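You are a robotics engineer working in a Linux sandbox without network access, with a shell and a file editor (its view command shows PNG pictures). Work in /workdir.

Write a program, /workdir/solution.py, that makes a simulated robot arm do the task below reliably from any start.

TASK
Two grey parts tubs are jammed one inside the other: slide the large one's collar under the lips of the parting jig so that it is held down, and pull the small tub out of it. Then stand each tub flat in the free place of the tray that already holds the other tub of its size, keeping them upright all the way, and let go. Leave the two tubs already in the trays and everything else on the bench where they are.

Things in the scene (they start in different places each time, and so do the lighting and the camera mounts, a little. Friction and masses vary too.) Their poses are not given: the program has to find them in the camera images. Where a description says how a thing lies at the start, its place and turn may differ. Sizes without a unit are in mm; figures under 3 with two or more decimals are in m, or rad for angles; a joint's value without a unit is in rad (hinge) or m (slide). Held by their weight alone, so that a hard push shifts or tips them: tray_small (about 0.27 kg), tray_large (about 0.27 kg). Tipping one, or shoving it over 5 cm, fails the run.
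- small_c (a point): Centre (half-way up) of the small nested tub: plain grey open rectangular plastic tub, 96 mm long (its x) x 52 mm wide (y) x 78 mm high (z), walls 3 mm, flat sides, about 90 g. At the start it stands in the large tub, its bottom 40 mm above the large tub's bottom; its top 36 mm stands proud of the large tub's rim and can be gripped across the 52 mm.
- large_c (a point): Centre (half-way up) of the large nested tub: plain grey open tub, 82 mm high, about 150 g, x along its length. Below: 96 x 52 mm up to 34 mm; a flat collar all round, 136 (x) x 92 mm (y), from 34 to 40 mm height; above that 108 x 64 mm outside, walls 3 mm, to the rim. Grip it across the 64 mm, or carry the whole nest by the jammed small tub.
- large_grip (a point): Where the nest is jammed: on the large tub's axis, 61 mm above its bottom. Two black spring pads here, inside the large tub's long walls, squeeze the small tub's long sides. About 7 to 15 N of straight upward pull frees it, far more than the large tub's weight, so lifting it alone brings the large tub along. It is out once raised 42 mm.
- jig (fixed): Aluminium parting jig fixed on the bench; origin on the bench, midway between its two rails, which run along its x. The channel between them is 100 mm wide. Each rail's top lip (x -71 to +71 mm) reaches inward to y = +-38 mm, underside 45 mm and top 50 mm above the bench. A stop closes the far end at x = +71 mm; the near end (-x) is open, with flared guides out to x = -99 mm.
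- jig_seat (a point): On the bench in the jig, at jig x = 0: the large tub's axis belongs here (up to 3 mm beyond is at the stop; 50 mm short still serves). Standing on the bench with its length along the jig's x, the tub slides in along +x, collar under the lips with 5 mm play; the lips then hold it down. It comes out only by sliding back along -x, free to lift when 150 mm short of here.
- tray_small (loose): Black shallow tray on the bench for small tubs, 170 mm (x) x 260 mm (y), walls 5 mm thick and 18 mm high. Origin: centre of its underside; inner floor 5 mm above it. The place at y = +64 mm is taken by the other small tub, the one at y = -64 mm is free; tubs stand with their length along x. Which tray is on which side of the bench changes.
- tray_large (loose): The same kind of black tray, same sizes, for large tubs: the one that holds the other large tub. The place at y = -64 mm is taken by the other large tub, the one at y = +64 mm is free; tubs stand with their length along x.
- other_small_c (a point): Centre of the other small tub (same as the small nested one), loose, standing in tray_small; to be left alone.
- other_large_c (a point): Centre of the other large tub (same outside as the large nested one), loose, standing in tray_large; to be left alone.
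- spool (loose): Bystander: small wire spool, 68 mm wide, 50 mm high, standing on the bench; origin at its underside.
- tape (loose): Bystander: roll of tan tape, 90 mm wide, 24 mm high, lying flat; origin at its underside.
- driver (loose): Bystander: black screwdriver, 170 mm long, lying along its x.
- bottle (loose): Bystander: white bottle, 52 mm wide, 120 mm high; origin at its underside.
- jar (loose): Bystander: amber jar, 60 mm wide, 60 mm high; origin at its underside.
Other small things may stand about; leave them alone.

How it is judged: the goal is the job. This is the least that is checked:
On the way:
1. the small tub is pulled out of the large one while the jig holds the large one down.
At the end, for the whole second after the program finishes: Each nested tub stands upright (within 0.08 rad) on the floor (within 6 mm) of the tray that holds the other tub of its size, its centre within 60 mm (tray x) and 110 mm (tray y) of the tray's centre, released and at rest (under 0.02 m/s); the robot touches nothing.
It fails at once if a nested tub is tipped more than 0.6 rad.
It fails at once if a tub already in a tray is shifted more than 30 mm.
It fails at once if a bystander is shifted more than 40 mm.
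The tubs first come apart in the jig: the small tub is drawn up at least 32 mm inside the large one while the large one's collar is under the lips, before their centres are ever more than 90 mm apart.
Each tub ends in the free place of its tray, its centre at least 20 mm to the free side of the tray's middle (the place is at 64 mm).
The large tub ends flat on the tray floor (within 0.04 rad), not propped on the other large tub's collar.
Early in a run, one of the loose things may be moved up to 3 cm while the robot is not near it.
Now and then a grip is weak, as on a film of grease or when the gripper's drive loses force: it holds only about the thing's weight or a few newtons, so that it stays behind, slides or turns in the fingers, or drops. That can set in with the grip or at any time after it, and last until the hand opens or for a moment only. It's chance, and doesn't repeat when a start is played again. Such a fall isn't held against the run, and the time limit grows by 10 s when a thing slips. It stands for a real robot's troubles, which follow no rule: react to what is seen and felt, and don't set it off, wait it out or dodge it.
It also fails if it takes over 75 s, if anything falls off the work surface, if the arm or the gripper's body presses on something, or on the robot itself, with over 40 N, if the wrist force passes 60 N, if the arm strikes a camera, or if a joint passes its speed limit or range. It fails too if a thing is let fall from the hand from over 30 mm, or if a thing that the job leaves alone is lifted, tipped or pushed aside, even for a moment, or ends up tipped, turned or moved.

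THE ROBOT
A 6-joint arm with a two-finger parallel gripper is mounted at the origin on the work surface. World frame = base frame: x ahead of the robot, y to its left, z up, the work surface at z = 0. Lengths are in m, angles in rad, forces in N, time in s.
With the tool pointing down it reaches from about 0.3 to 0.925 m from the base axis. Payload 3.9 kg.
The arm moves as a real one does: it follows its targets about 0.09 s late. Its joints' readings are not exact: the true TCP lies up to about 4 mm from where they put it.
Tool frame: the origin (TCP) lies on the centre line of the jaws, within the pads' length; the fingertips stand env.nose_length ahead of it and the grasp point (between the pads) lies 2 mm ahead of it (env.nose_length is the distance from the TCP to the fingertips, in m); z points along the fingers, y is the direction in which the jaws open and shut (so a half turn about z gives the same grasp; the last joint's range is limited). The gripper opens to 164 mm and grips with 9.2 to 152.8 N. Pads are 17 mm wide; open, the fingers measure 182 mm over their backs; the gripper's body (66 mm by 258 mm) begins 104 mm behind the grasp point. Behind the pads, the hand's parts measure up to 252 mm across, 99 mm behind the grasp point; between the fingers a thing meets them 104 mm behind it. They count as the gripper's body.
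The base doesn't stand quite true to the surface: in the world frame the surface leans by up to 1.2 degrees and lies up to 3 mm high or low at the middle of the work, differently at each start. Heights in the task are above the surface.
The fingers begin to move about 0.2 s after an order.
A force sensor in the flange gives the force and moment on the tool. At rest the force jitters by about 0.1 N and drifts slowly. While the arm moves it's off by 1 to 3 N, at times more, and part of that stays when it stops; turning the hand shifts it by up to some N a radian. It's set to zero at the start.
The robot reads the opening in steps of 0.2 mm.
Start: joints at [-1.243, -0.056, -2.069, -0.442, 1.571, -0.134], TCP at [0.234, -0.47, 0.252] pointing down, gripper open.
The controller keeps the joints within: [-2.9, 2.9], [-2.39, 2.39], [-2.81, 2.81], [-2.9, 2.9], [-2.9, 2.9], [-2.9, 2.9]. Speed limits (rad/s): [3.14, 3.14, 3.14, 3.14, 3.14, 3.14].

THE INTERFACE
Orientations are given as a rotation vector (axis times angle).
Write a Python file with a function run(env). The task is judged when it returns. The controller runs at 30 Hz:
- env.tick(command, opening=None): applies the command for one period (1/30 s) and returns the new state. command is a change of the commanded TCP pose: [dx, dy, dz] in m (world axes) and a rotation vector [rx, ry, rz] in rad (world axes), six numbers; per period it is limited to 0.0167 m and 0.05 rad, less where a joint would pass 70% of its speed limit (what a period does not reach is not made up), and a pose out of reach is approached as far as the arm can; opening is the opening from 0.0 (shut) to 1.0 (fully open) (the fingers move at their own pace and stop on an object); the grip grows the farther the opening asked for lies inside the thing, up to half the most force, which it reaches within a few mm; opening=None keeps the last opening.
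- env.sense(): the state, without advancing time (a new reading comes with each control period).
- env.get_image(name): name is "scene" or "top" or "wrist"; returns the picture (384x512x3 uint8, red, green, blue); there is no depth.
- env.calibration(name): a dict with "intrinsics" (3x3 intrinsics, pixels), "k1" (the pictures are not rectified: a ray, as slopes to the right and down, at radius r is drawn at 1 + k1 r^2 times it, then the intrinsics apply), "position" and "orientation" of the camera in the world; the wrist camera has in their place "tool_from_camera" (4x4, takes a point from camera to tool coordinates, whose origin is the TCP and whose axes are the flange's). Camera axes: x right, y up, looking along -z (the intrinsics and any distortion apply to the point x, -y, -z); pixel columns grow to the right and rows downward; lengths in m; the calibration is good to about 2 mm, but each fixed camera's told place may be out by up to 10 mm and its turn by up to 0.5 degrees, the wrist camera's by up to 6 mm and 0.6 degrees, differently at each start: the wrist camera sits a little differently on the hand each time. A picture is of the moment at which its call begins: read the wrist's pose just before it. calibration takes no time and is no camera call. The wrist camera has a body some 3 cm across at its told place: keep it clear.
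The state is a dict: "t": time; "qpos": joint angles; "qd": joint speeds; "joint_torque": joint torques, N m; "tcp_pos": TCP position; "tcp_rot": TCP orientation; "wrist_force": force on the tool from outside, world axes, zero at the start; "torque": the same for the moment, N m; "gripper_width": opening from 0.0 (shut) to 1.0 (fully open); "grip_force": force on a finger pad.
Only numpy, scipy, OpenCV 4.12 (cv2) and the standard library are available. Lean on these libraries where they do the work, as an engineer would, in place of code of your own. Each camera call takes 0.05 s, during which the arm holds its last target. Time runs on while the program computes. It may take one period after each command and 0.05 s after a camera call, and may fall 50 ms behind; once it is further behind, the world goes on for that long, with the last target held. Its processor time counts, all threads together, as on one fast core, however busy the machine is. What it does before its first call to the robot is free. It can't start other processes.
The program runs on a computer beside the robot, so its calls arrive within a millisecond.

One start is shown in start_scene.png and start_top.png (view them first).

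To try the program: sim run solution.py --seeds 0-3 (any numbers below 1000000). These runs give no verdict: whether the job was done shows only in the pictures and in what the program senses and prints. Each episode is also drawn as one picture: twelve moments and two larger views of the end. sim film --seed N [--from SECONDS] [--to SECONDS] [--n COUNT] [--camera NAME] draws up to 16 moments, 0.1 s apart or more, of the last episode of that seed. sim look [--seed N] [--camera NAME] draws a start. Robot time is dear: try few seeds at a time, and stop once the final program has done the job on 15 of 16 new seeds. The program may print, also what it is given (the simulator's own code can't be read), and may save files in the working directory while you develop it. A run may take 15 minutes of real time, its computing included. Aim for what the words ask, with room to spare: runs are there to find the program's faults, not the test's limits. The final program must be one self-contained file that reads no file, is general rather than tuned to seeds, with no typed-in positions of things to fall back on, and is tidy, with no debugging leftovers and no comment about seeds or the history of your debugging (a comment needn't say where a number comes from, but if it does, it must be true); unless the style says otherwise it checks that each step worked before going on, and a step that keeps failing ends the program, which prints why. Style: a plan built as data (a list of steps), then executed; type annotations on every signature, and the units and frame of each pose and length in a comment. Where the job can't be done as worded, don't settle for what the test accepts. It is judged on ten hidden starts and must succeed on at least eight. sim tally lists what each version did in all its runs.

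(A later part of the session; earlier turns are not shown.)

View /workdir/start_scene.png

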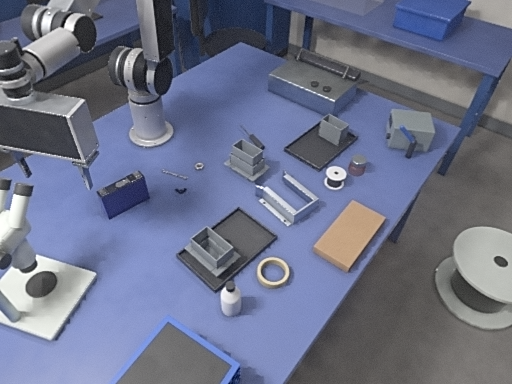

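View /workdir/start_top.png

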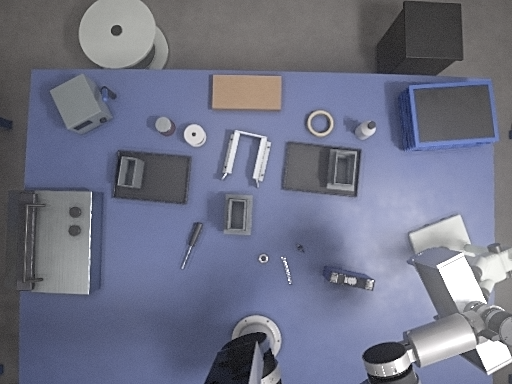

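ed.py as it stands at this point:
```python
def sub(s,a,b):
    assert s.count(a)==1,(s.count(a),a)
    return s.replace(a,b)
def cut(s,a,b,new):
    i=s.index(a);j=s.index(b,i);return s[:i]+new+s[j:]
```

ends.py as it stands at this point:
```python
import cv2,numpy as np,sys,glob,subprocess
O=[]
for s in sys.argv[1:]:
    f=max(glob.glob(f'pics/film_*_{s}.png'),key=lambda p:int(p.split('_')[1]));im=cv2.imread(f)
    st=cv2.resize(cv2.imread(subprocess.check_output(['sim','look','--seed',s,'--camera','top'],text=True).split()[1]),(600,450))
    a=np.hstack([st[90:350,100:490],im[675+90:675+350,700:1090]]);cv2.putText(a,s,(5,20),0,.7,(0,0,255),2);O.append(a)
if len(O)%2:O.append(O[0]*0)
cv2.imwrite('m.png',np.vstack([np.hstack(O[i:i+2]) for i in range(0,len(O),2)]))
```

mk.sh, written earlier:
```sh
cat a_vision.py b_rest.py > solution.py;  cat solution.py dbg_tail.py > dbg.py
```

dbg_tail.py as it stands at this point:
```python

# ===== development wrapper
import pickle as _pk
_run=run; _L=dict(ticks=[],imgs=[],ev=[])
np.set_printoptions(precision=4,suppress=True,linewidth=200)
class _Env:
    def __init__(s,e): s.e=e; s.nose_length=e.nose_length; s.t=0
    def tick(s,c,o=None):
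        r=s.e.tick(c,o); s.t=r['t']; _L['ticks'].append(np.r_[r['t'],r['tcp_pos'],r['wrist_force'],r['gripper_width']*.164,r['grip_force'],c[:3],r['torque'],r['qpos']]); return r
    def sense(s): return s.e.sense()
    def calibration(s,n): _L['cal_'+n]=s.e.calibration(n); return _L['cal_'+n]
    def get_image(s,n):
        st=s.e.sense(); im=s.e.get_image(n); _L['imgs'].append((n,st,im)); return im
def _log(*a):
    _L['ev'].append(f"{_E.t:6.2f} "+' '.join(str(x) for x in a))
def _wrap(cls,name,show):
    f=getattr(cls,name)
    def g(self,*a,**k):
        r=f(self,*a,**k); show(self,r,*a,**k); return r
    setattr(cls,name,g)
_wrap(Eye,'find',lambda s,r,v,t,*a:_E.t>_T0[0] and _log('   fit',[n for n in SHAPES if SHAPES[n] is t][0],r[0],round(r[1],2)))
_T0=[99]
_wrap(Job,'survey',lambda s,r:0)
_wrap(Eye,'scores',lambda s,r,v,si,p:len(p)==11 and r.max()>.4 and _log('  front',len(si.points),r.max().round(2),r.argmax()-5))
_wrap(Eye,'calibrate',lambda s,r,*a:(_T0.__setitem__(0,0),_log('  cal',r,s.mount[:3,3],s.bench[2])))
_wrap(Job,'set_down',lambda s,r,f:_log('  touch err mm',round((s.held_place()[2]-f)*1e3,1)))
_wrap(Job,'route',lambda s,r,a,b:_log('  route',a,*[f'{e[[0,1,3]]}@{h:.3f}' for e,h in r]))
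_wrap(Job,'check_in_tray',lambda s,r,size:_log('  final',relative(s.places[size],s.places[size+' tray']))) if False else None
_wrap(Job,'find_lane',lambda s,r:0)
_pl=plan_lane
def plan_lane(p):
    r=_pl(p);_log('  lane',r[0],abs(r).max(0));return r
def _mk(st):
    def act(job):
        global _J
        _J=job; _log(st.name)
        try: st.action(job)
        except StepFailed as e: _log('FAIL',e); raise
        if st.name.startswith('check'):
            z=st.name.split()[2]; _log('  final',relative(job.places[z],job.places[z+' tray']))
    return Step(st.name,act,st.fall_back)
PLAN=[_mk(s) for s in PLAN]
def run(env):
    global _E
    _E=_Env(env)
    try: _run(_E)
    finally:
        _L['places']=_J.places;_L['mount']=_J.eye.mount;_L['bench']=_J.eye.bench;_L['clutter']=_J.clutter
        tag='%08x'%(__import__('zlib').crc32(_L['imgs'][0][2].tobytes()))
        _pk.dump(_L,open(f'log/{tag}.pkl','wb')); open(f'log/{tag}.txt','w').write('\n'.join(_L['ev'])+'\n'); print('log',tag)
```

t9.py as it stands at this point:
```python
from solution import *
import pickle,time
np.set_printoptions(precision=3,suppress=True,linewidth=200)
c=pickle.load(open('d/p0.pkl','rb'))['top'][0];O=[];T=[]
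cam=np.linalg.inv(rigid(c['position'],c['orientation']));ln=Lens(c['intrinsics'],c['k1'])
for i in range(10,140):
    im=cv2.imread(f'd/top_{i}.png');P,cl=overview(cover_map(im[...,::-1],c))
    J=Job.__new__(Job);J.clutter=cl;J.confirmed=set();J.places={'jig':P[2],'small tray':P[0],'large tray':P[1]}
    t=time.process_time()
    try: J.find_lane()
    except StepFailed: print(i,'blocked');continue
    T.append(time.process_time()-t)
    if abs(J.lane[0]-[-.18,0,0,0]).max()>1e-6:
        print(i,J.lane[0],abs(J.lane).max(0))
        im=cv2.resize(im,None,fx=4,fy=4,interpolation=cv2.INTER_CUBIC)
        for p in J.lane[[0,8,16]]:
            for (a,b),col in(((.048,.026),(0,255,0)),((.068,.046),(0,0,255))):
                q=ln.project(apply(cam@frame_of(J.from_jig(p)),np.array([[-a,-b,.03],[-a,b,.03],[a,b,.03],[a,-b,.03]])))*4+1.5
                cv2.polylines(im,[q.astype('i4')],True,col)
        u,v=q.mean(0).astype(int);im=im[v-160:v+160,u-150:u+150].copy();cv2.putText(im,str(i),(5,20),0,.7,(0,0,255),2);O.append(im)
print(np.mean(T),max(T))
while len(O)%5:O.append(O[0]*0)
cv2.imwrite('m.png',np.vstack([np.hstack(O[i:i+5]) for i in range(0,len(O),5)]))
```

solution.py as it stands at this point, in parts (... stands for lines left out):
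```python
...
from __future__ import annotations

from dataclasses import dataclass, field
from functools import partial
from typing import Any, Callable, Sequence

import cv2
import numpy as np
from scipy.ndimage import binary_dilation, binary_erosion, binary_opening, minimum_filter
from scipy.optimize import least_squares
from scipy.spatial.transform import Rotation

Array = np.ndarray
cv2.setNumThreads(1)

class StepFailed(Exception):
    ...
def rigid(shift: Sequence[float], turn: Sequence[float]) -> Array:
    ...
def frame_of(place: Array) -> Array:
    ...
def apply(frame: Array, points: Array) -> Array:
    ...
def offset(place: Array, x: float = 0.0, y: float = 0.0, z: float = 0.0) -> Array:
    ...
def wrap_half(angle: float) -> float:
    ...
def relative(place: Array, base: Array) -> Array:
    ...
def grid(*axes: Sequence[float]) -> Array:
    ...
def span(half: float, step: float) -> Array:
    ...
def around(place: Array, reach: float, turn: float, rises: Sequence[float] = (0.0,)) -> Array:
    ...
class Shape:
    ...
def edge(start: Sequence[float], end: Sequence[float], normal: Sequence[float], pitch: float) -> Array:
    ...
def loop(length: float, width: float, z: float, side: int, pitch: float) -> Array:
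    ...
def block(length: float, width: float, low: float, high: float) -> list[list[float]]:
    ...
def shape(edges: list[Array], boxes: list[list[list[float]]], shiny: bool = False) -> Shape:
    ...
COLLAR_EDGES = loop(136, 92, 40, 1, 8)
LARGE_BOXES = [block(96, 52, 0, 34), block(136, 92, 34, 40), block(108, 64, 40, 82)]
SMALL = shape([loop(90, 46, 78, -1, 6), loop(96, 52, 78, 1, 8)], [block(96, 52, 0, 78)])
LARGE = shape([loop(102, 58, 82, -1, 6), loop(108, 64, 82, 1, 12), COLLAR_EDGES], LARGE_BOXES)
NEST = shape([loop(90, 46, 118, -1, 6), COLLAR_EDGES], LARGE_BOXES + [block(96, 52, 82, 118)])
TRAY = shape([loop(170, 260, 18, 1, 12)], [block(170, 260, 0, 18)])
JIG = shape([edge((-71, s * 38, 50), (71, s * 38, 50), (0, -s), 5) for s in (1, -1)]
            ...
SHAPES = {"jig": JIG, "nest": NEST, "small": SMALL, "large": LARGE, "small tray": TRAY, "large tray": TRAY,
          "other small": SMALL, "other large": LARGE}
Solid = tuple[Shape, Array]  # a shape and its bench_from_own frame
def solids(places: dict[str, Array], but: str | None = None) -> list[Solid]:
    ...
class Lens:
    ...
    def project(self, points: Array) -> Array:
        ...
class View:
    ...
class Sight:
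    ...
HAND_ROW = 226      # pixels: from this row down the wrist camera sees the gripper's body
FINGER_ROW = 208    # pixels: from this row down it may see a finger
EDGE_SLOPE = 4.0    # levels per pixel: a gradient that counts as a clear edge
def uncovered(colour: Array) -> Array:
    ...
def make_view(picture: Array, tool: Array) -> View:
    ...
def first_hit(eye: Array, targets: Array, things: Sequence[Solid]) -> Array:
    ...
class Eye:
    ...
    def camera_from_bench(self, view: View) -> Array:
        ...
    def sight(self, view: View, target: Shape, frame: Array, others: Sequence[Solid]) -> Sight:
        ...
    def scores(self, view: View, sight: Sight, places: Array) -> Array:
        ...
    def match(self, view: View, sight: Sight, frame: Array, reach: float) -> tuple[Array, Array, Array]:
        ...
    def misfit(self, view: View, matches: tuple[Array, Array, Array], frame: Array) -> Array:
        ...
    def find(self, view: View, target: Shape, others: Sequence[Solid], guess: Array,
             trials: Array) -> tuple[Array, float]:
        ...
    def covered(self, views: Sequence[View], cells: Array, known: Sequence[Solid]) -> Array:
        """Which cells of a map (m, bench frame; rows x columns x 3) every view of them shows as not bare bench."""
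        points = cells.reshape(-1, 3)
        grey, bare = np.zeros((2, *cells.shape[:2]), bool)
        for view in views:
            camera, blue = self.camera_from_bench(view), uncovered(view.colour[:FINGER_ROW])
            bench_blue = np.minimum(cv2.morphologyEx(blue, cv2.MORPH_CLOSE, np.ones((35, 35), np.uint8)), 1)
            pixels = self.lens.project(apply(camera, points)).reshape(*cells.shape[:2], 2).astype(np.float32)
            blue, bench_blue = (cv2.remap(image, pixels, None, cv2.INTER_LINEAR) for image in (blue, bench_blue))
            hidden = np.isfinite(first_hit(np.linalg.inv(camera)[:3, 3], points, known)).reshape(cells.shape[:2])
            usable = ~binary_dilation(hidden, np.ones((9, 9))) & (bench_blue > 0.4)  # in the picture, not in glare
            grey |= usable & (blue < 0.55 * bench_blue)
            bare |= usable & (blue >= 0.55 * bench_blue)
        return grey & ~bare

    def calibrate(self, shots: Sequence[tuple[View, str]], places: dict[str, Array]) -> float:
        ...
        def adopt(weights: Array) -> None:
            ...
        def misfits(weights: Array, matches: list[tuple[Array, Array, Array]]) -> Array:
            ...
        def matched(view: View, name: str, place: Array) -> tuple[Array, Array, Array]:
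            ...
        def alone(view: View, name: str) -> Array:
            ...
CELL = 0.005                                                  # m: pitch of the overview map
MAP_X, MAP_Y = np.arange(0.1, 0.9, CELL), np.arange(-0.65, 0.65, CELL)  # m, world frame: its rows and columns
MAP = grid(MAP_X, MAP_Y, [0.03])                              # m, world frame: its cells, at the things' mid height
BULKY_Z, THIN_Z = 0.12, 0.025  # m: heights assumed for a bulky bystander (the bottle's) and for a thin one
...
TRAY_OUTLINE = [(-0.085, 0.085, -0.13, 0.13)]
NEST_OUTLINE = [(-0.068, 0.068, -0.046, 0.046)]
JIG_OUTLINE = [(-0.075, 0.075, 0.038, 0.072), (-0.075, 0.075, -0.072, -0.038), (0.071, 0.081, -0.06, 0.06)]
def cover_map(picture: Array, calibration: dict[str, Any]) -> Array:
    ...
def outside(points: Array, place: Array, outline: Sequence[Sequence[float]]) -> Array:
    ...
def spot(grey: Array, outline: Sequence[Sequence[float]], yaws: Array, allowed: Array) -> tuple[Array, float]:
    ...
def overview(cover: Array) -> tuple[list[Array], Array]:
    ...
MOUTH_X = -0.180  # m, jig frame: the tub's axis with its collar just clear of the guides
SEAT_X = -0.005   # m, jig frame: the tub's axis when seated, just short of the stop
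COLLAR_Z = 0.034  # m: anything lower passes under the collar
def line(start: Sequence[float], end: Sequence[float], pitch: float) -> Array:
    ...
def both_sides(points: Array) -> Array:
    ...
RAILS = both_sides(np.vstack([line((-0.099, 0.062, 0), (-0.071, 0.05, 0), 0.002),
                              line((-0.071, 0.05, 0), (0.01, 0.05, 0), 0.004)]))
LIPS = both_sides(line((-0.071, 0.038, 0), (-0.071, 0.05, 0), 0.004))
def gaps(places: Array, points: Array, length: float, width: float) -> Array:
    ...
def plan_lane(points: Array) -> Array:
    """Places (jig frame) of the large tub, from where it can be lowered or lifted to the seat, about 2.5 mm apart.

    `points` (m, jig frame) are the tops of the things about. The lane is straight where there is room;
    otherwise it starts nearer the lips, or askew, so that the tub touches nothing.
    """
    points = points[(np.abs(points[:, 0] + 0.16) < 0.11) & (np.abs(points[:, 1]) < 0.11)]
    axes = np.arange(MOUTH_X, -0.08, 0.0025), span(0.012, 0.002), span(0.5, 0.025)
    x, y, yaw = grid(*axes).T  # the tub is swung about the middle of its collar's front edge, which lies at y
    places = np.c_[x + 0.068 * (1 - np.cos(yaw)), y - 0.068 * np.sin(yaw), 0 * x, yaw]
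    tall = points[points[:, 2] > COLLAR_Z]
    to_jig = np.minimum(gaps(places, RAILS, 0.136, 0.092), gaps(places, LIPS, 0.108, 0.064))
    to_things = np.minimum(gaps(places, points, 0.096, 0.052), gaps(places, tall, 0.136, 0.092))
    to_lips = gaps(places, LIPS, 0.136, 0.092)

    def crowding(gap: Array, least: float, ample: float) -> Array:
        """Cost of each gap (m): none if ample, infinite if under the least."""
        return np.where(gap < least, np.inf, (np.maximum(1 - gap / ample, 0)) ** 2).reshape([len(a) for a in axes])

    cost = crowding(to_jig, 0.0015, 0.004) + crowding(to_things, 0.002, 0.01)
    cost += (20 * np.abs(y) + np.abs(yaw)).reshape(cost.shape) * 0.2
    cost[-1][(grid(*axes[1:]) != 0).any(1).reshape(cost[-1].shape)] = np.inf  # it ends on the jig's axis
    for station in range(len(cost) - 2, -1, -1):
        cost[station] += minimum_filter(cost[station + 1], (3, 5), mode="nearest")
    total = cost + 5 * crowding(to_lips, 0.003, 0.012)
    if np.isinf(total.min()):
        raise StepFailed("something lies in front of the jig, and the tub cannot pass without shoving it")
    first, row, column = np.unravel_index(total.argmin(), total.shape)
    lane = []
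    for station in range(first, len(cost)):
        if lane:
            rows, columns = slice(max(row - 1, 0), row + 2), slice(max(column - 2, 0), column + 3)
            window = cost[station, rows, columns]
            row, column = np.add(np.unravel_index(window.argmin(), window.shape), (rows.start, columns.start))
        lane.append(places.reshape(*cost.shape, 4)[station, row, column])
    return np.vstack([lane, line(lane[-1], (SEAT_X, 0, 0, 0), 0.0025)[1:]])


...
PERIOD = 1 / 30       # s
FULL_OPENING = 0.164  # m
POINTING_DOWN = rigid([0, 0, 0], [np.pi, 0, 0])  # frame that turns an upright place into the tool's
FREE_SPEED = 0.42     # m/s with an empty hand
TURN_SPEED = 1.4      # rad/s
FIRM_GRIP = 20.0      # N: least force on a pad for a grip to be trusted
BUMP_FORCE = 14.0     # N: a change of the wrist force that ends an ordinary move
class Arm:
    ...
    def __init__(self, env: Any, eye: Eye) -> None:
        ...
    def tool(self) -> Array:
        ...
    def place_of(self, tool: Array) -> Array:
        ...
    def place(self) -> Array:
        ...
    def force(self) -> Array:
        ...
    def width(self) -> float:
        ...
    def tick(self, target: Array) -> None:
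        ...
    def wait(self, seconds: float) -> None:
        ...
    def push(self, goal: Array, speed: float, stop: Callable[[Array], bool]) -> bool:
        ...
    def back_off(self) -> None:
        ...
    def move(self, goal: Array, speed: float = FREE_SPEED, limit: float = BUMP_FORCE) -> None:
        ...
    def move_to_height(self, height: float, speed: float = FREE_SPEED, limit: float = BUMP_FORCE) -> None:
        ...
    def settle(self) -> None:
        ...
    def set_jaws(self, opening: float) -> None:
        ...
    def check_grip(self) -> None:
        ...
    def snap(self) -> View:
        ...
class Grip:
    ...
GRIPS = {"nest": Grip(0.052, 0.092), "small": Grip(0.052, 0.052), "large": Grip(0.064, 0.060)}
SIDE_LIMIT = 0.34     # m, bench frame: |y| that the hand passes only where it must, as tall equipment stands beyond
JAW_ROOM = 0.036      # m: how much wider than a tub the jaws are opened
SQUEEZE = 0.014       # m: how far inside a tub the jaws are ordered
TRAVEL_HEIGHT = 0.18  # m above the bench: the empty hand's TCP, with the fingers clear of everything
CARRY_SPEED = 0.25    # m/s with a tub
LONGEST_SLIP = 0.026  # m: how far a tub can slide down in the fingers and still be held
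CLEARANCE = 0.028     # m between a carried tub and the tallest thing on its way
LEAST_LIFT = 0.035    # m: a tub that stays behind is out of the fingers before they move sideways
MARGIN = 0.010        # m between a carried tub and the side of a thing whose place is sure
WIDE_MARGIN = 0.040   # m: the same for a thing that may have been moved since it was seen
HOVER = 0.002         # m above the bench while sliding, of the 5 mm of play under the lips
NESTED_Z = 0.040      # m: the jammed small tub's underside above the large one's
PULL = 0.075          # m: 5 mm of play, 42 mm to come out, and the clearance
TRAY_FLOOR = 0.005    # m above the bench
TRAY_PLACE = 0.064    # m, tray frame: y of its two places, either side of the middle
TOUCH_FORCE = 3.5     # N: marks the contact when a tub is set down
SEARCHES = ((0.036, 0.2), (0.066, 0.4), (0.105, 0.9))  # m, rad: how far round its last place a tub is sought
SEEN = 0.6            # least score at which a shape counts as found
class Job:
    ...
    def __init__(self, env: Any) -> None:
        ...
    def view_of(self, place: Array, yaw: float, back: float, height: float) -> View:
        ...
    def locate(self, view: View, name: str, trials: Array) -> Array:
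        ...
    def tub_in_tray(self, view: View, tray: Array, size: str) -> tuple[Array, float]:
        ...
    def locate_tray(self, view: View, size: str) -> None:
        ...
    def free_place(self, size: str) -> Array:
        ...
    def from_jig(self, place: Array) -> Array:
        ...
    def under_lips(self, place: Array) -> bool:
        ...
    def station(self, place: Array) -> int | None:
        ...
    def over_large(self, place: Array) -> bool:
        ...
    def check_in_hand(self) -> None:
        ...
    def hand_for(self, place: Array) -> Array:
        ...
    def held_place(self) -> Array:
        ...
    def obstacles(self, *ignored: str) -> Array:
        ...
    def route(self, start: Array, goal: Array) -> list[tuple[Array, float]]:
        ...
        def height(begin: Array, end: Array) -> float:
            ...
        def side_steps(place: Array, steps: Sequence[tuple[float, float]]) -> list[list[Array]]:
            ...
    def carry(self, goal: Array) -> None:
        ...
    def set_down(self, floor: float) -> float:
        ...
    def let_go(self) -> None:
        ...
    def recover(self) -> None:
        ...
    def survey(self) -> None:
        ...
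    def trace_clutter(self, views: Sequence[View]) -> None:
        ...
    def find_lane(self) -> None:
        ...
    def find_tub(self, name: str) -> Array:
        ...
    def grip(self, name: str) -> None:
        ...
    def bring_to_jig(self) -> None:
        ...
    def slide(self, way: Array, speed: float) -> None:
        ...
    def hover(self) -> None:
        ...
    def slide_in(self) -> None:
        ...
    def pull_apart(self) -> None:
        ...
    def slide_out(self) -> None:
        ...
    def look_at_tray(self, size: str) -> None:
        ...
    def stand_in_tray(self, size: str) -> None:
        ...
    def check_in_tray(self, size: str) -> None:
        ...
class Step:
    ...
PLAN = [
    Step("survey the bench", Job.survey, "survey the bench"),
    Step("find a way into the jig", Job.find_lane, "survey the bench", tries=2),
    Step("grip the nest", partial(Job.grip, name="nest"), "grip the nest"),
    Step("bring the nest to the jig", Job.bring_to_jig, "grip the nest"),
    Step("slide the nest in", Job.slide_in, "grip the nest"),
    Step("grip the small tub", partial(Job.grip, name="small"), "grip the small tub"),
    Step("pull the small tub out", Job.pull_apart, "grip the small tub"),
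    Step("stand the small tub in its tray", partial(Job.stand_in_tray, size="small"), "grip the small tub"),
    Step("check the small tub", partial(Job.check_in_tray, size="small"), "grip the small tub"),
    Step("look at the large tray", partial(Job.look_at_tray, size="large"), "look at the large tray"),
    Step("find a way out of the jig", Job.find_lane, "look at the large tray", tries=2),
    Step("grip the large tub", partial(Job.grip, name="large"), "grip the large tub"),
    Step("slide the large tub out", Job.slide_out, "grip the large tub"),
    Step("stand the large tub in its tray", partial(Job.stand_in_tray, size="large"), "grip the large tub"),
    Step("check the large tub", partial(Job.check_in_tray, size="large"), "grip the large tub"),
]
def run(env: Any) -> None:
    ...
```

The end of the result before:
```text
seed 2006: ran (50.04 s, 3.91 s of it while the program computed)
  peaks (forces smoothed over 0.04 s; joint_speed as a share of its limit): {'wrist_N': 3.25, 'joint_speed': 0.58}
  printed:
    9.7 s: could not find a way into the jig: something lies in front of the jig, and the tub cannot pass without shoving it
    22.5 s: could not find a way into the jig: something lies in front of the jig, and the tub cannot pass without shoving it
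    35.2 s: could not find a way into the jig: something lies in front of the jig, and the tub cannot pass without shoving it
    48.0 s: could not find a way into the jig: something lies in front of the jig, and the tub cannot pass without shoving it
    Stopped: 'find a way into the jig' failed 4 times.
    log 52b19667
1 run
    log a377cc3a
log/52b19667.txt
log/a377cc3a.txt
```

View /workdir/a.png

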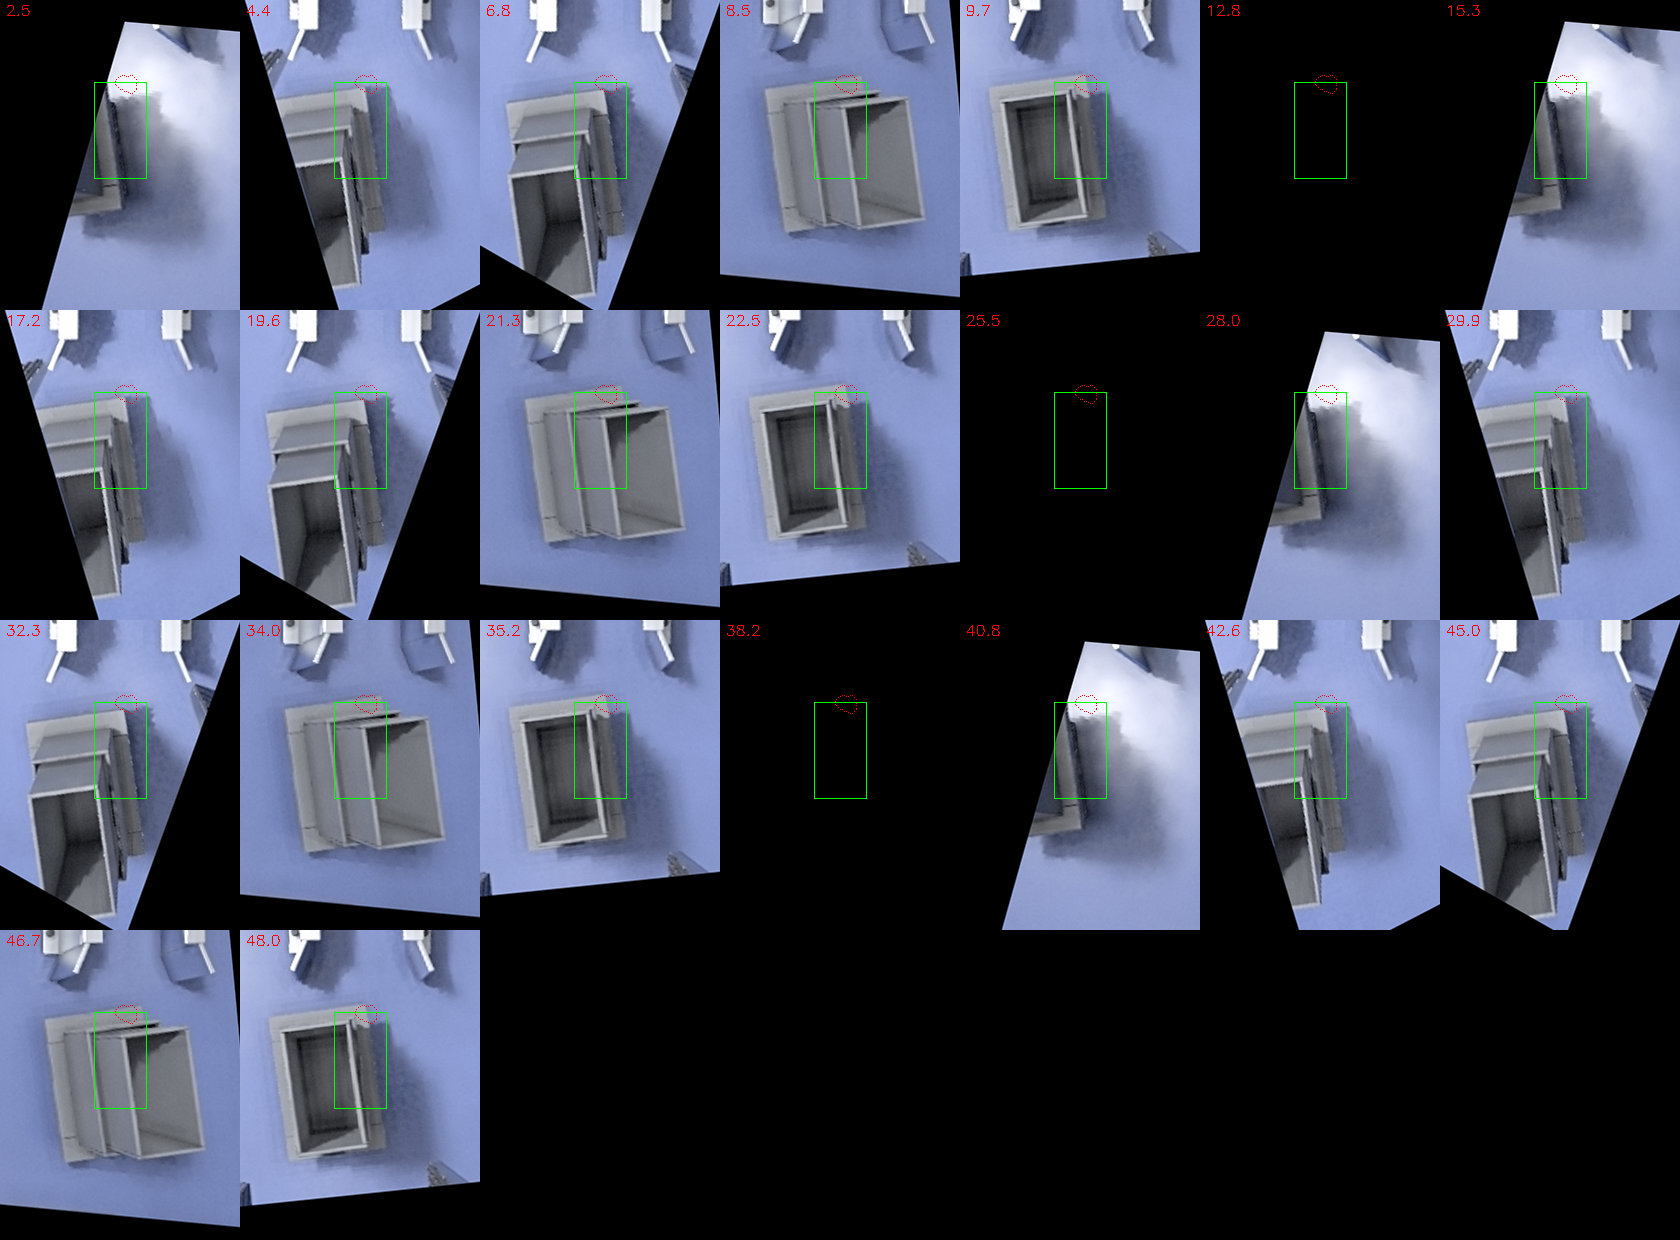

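```bash
cd /workdir; python3 - <<'E'
from ed import *
s=open('a_vision.py').read()
s=sub(s,"        grey, bare = np.zeros((2, *cells.shape[:2]), bool)\n","        grey, bare = np.zeros((2, *cells.shape[:2]), int)  # how many views show each cell so\n")
s=sub(s,"grey |= usable","grey += usable");s=sub(s,"bare |= usable","bare += usable")
s=sub(s,"        return grey & ~bare\n","        covered = (grey > 0) & (bare == 0)\n        return binary_propagation(covered & (grey > 1), mask=covered)  # what only one view shows may be glare\n")
s=sub(s,"binary_opening, minimum_filter","binary_opening, binary_propagation, minimum_filter")
open('a_vision.py','w').write(s)
s=open('b_rest.py').read()
s=sub(s,'''        padded = ''','''        covered &= outside(cells.reshape(-1, 3), self.places["nest"], NEST_OUTLINE).reshape(covered.shape) > 0.005
        padded = ''')
open('b_rest.py','w').write(s)
s=open('dbg_tail.py').read().replace("act,st.fall_back)","act,st.fall_back,st.tries)");open('dbg_tail.py','w').write(s)
E
sh mk.sh; OMP_NUM_THREADS=1 python3 t12.py | grep -v " 0 \[-0.18"
mkdir -p w; sed 's/np.arange(MOUTH_X, -0.08, 0.0025), span(0.012, 0.002), span(0.5, 0.025)/np.arange(MOUTH_X, -0.06, 0.0025), span(0.03, 0.002), span(1.0, 0.025)/; s/(3, 5), mode/(5, 7), mode/; s/max(row - 1, 0), row + 2/max(row - 2, 0), row + 3/; s/max(column - 2, 0), column + 3/max(column - 3, 0), column + 4/' solution.py > w/solution.py; cp t9.py t12.py w/; sed -i 's/range(10,140)/(61,96,101,116,137,21)/' w/t9.py; OMP_NUM_THREADS=1 python3 w/t12.py | grep a377; OMP_NUM_THREADS=1 python3 w/t9.py
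```

View /workdir/m.png

```text
log/00330f46.pkl 0 [-0.165 -0.041 -0.     0.475] 0.08
log/052c2b8e.pkl 95 [-0.163  0.033 -0.    -0.375] 0.08
log/0dd61c7b.pkl 115 [-0.18  0.   -0.    0.  ] 0.08
log/6fb49810.pkl 100 [-0.159 -0.016 -0.     0.175] 0.08
log/72fb6f85.pkl 98 [-0.16   0.023 -0.    -0.25 ] 0.09
log/a377cc3a.pkl 0 None 0.08
log/a5adf76d.pkl 56 [-0.152 -0.004 -0.     0.025] 0.09
log/b27f70ad.pkl 57 [-0.18  0.   -0.    0.  ] 0.09
log/b531d690.pkl 0 [-0.157 -0.014 -0.     0.15 ] 0.08
log/a377cc3a.pkl 0 None 0.08
61 blocked
96 blocked
101 blocked
116 blocked
137 blocked
21 [-0.133 -0.014 -0.     0.675] [0.133 0.021 0.    0.675]
0.4321978900000003 0.4321978900000003
```

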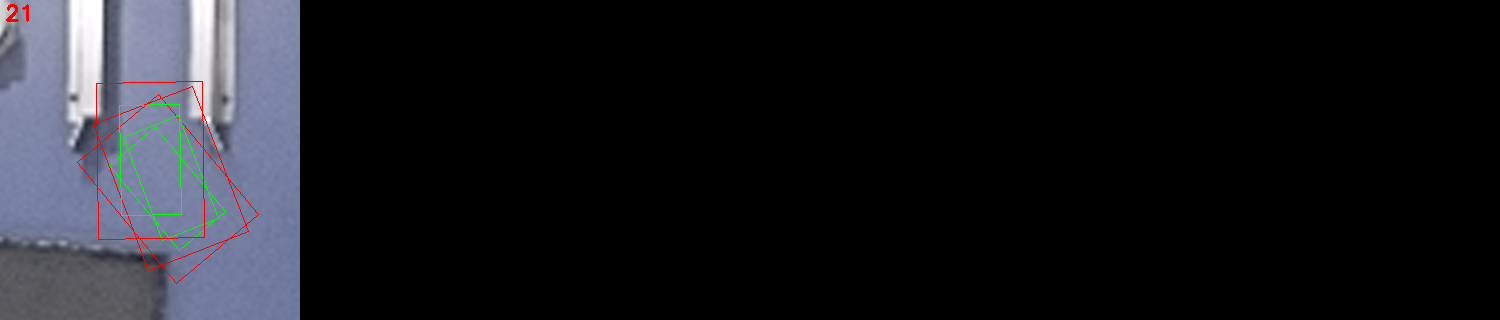

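```bash
cd /workdir; awk 'length>120{print FILENAME": "FNR}' solution.py; python3 -m pyflakes solution.py; md5sum solution.py; sim run solution.py --seeds 2006 | grep -v drawn; sim run solution.py --seeds 3000-3007 | grep -v drawn; python3 ends.py $(seq 3000 3007) 2006
```

View /workdir/m.png

```text
bf073eb6f9f146f16790d75620449eb7  solution.py
seed 2006: ran (41.31 s, 1.04 s of it while the program computed)
  peaks (forces smoothed over 0.04 s; joint_speed as a share of its limit): {'wrist_N': 7.67, 'joint_speed': 0.58}
  printed:
    Done at 40.0 s: both tubs are seen standing in their trays.
1 run
seed 3000: ran (46.29 s, 1.14 s of it while the program computed)
  peaks (forces smoothed over 0.04 s; joint_speed as a share of its limit): {'wrist_N': 7.73, 'joint_speed': 0.58}
  printed:
    15.3 s: could not bring the nest to the jig: the nest came to a stop +6 mm from the bench's height
    Done at 44.9 s: both tubs are seen standing in their trays.
seed 3001: ran (45.42 s, 1.08 s of it while the program computed)
  peaks (forces smoothed over 0.04 s; joint_speed as a share of its limit): {'wrist_N': 5.76, 'joint_speed': 0.58}
  printed:
    Done at 44.1 s: both tubs are seen standing in their trays.
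seed 3002: ran (25.62 s, 1.99 s of it while the program computed)
  peaks (forces smoothed over 0.04 s; joint_speed as a share of its limit): {'wrist_N': 3.27, 'joint_speed': 0.58}
  printed:
    10.1 s: could not find a way into the jig: something lies in front of the jig, and the tub cannot pass without shoving it
    23.5 s: could not find a way into the jig: something lies in front of the jig, and the tub cannot pass without shoving it
    Stopped: 'find a way into the jig' failed 2 times.
seed 3003: ran (44.78 s, 1.05 s of it while the program computed)
  peaks (forces smoothed over 0.04 s; joint_speed as a share of its limit): {'wrist_N': 6.18, 'joint_speed': 0.6}
  printed:
    Done at 43.4 s: both tubs are seen standing in their trays.
seed 3004: ran (42.05 s, 1.08 s of it while the program computed)
  peaks (forces smoothed over 0.04 s; joint_speed as a share of its limit): {'wrist_N': 7.15, 'joint_speed': 0.57}
  printed:
    Done at 40.7 s: both tubs are seen standing in their trays.
seed 3005: ran (45.53 s, 1.13 s of it while the program computed)
  peaks (forces smoothed over 0.04 s; joint_speed as a share of its limit): {'wrist_N': 9.13, 'joint_speed': 0.56}
  printed:
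    Done at 44.2 s: both tubs are seen standing in their trays.
seed 3006: ran (46.88 s, 1.17 s of it while the program computed)
  peaks (forces smoothed over 0.04 s; joint_speed as a share of its limit): {'wrist_N': 7.63, 'joint_speed': 0.57}
  printed:
    15.5 s: could not bring the nest to the jig: the nest came to a stop +5 mm from the bench's height
    Done at 45.5 s: both tubs are seen standing in their trays.
seed 3007: ran (49.28 s, 1.04 s of it while the program computed)
  peaks (forces smoothed over 0.04 s; joint_speed as a share of its limit): {'wrist_N': 7.82, 'joint_speed': 0.61}
  printed:
    Done at 47.9 s: both tubs are seen standing in their trays.
8 run
```

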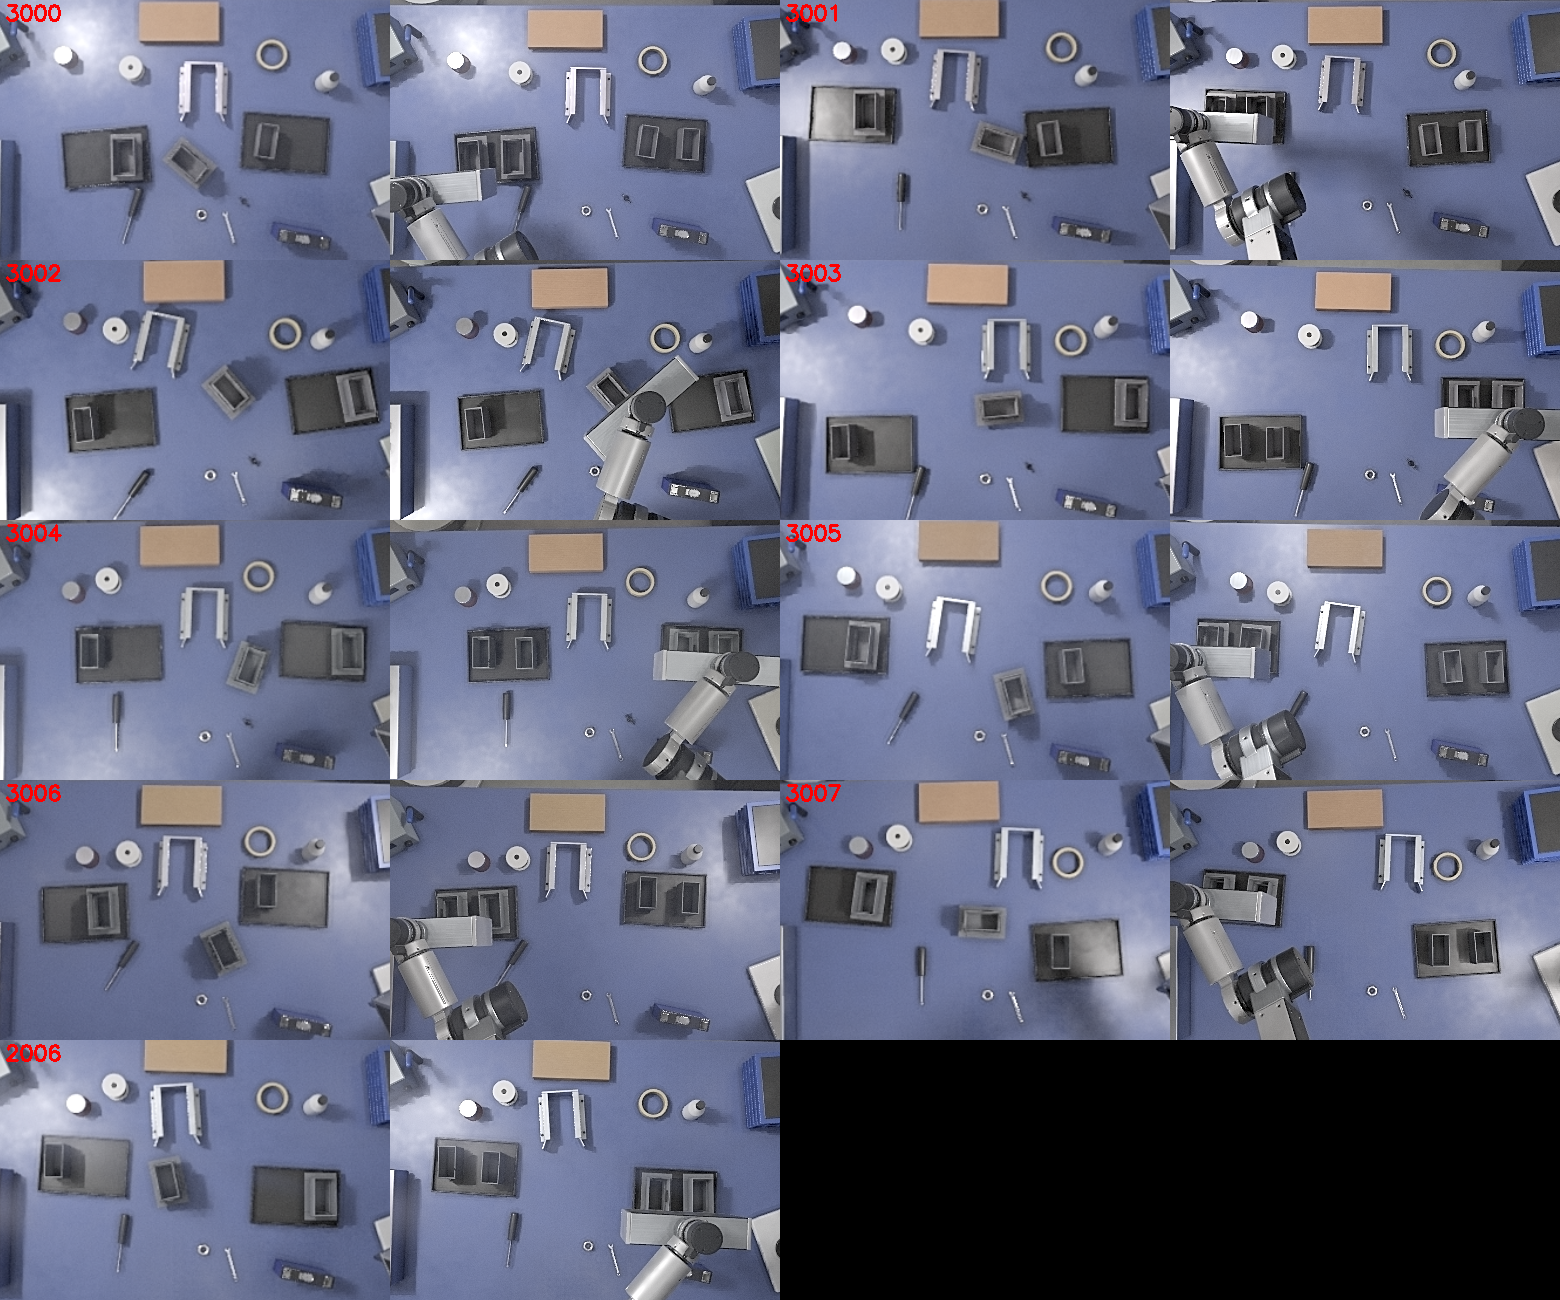

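```bash
cd /workdir; for s in 3000 3006; do f=$(sim film --seed $s --from 12.4 --to 15.2 --n 15 --camera wrist | awk '{print $2}'); python3 - $f <<'E'
import cv2,sys,numpy as np
im=cv2.imread(sys.argv[1]).astype('f4');W=300;H=225;print(im.shape)
out=[]
for k in range(15):
    fr=im[(k//4)*H:(k//4+1)*H,(k%4)*W:(k%4+1)*W];b=(fr[...,0]-fr[...,2])[97:104].mean(0)
    x=np.arange(110,190,.05);v=np.interp(x,np.arange(W),b);lo=b[135:160].mean();t=(lo+min(b[112:116].mean(),b[178:184].mean()))/2
    m=x[v<t];out.append(round(m.max()-m.min(),1))
print(*out)
E
done; sim run solution.py --seeds 3008-3015 | grep -v drawn; python3 ends.py $(seq 3008 3015)
```

View /workdir/m.png

```text
(900, 1200, 3)
50.3 50.3 50.2 50.1 50.0 50.1 49.5 49.3 49.0 49.0 49.0 49.0 49.1 49.2 49.6
(900, 1200, 3)
50.6 50.7 50.8 49.6 49.3 49.5 49.4 49.4 49.3 49.2 49.2 49.2 49.2 49.4 49.6
seed 3008: ran (43.78 s, 1.12 s of it while the program computed)
  peaks (forces smoothed over 0.04 s; joint_speed as a share of its limit): {'wrist_N': 6.16, 'joint_speed': 0.56}
  printed:
    Done at 42.4 s: both tubs are seen standing in their trays.
seed 3009: ran (41.11 s, 1.07 s of it while the program computed)
  peaks (forces smoothed over 0.04 s; joint_speed as a share of its limit): {'wrist_N': 7.02, 'joint_speed': 0.57}
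  printed:
    Done at 39.8 s: both tubs are seen standing in their trays.
seed 3010: ran (47.08 s, 1.02 s of it while the program computed)
  peaks (forces smoothed over 0.04 s; joint_speed as a share of its limit): {'wrist_N': 8.77, 'joint_speed': 0.57}
  printed:
    32.9 s: could not slide the large tub out: the grip is weak (10 N)
    Done at 45.7 s: both tubs are seen standing in their trays.
seed 3011: ran (47.88 s, 1.09 s of it while the program computed)
  peaks (forces smoothed over 0.04 s; joint_speed as a share of its limit): {'wrist_N': 8.65, 'joint_speed': 0.58}
  printed:
    21.1 s: could not slide the nest in: the nest has shifted in the fingers
    Done at 46.5 s: both tubs are seen standing in their trays.
seed 3012: ran (42.95 s, 1.08 s of it while the program computed)
  peaks (forces smoothed over 0.04 s; joint_speed as a share of its limit): {'wrist_N': 9.62, 'joint_speed': 0.59}
  printed:
    Done at 41.6 s: both tubs are seen standing in their trays.
seed 3013: ran (42.24 s, 1.04 s of it while the program computed)
  peaks (forces smoothed over 0.04 s; joint_speed as a share of its limit): {'wrist_N': 6.83, 'joint_speed': 0.61}
  printed:
    Done at 40.9 s: both tubs are seen standing in their trays.
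seed 3014: ran (46.84 s, 1.07 s of it while the program computed)
  peaks (forces smoothed over 0.04 s; joint_speed as a share of its limit): {'wrist_N': 7.43, 'joint_speed': 0.6}
  printed:
    Done at 45.5 s: both tubs are seen standing in their trays.
seed 3015: ran (47.36 s, 1.24 s of it while the program computed)
  peaks (forces smoothed over 0.04 s; joint_speed as a share of its limit): {'wrist_N': 7.04, 'joint_speed': 0.63}
  printed:
    15.5 s: could not bring the nest to the jig: the nest has shifted in the fingers
    Done at 46.0 s: both tubs are seen standing in their trays.
8 run
```

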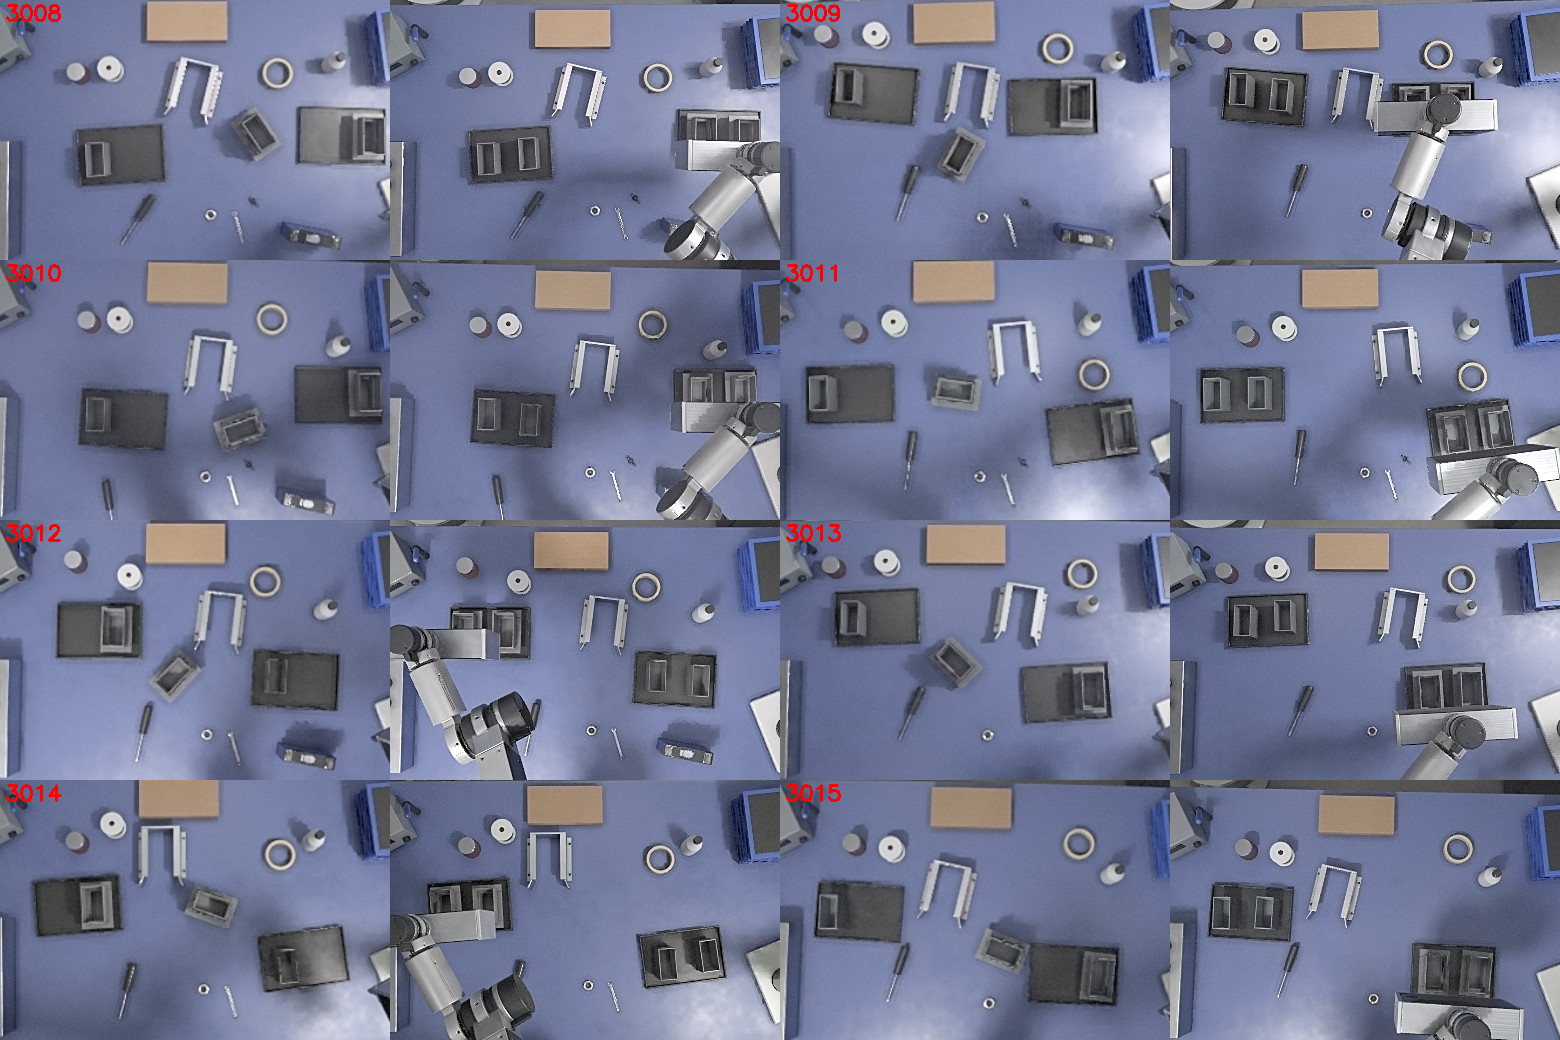

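```bash
cd /workdir; md5sum solution.py; sim tally solution.py | tail -15; grep -n -i -E "seed|debug|pickle|open\(" solution.py; python3 - <<'E'
import ast
for n in ast.walk(ast.parse(open('solution.py').read())):
    if isinstance(n,ast.FunctionDef):
        a=n.args.args+([n.args.vararg] if n.args.vararg else [])
        if n.returns is None or any(x.annotation is None and x.arg!='self' for x in a): print('unannotated',n.name)
E
mkdir -p dev; mv a_vision.py b_rest.py dbg*.py ed.py ends.py i1.py i2.py mk.sh p0.py p1.py sh.py t[0-9]*.py w d log a.png b.png c.png m.png m2.png o?.png dev/; rm -rf __pycache__; ls; wc -l solution.py
```

```text
bf073eb6f9f146f16790d75620449eb7  solution.py
versions 1-2: 5 runs
version 3, dbg.py: 2 runs, on seeds 12-13; peak wrist force 28 N, highest fall 3 mm, largest shift of a thing to be left alone 0 mm
version 4, dbg.py: 6 runs, on seeds 13-18; peak wrist force 8 N, highest fall 1 mm, largest shift of a thing to be left alone 0 mm
version 5, dbg.py: 8 runs, on seeds 17-24; peak wrist force 43 N, highest fall 3 mm, largest shift of a thing to be left alone 23 mm
version 6, dbg.py: 7 runs, on seeds 20-21,73,95,105,108,130; peak wrist force 47 N, highest fall 2 mm, largest shift of a thing to be left alone 0 mm
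version 7, i1.py: 1 runs, on seeds 105; peak wrist force 7 N, highest fall 2 mm, largest shift of a thing to be left alone 0 mm
version 8, i2.py: 1 runs, on seeds 15; peak wrist force 7 N, highest fall 33 mm, largest shift of a thing to be left alone 0 mm
version 9, solution.py: 8 runs, on seeds 1000-1007; peak wrist force 8 N, highest fall 2 mm, largest shift of a thing to be left alone 46 mm
version 10, dbg.py: 3 runs, on seeds 1004-1005,1007; peak wrist force 7 N, highest fall 1 mm, largest shift of a thing to be left alone 46 mm
version 11, solution.py: 3 runs, on seeds 95,137,1004; peak wrist force 7 N, highest fall 1 mm, largest shift of a thing to be left alone 5 mm
version 12, solution.py: 8 runs, on seeds 2000-2007; peak wrist force 7 N, highest fall 2 mm, largest shift of a thing to be left alone 0 mm
version 13, dbg1.py: 2 runs, on seeds 2003,2006; peak wrist force 3 N, highest fall 0 mm, largest shift of a thing to be left alone 0 mm
version 14, solution.py as it stands: 17 runs, on seeds 2006,3000-3015; peak wrist force 10 N, highest fall 2 mm, largest shift of a thing to be left alone 0 mm
dev
pics
solution.py
start_scene.png
start_top.png
1068 solution.py
```

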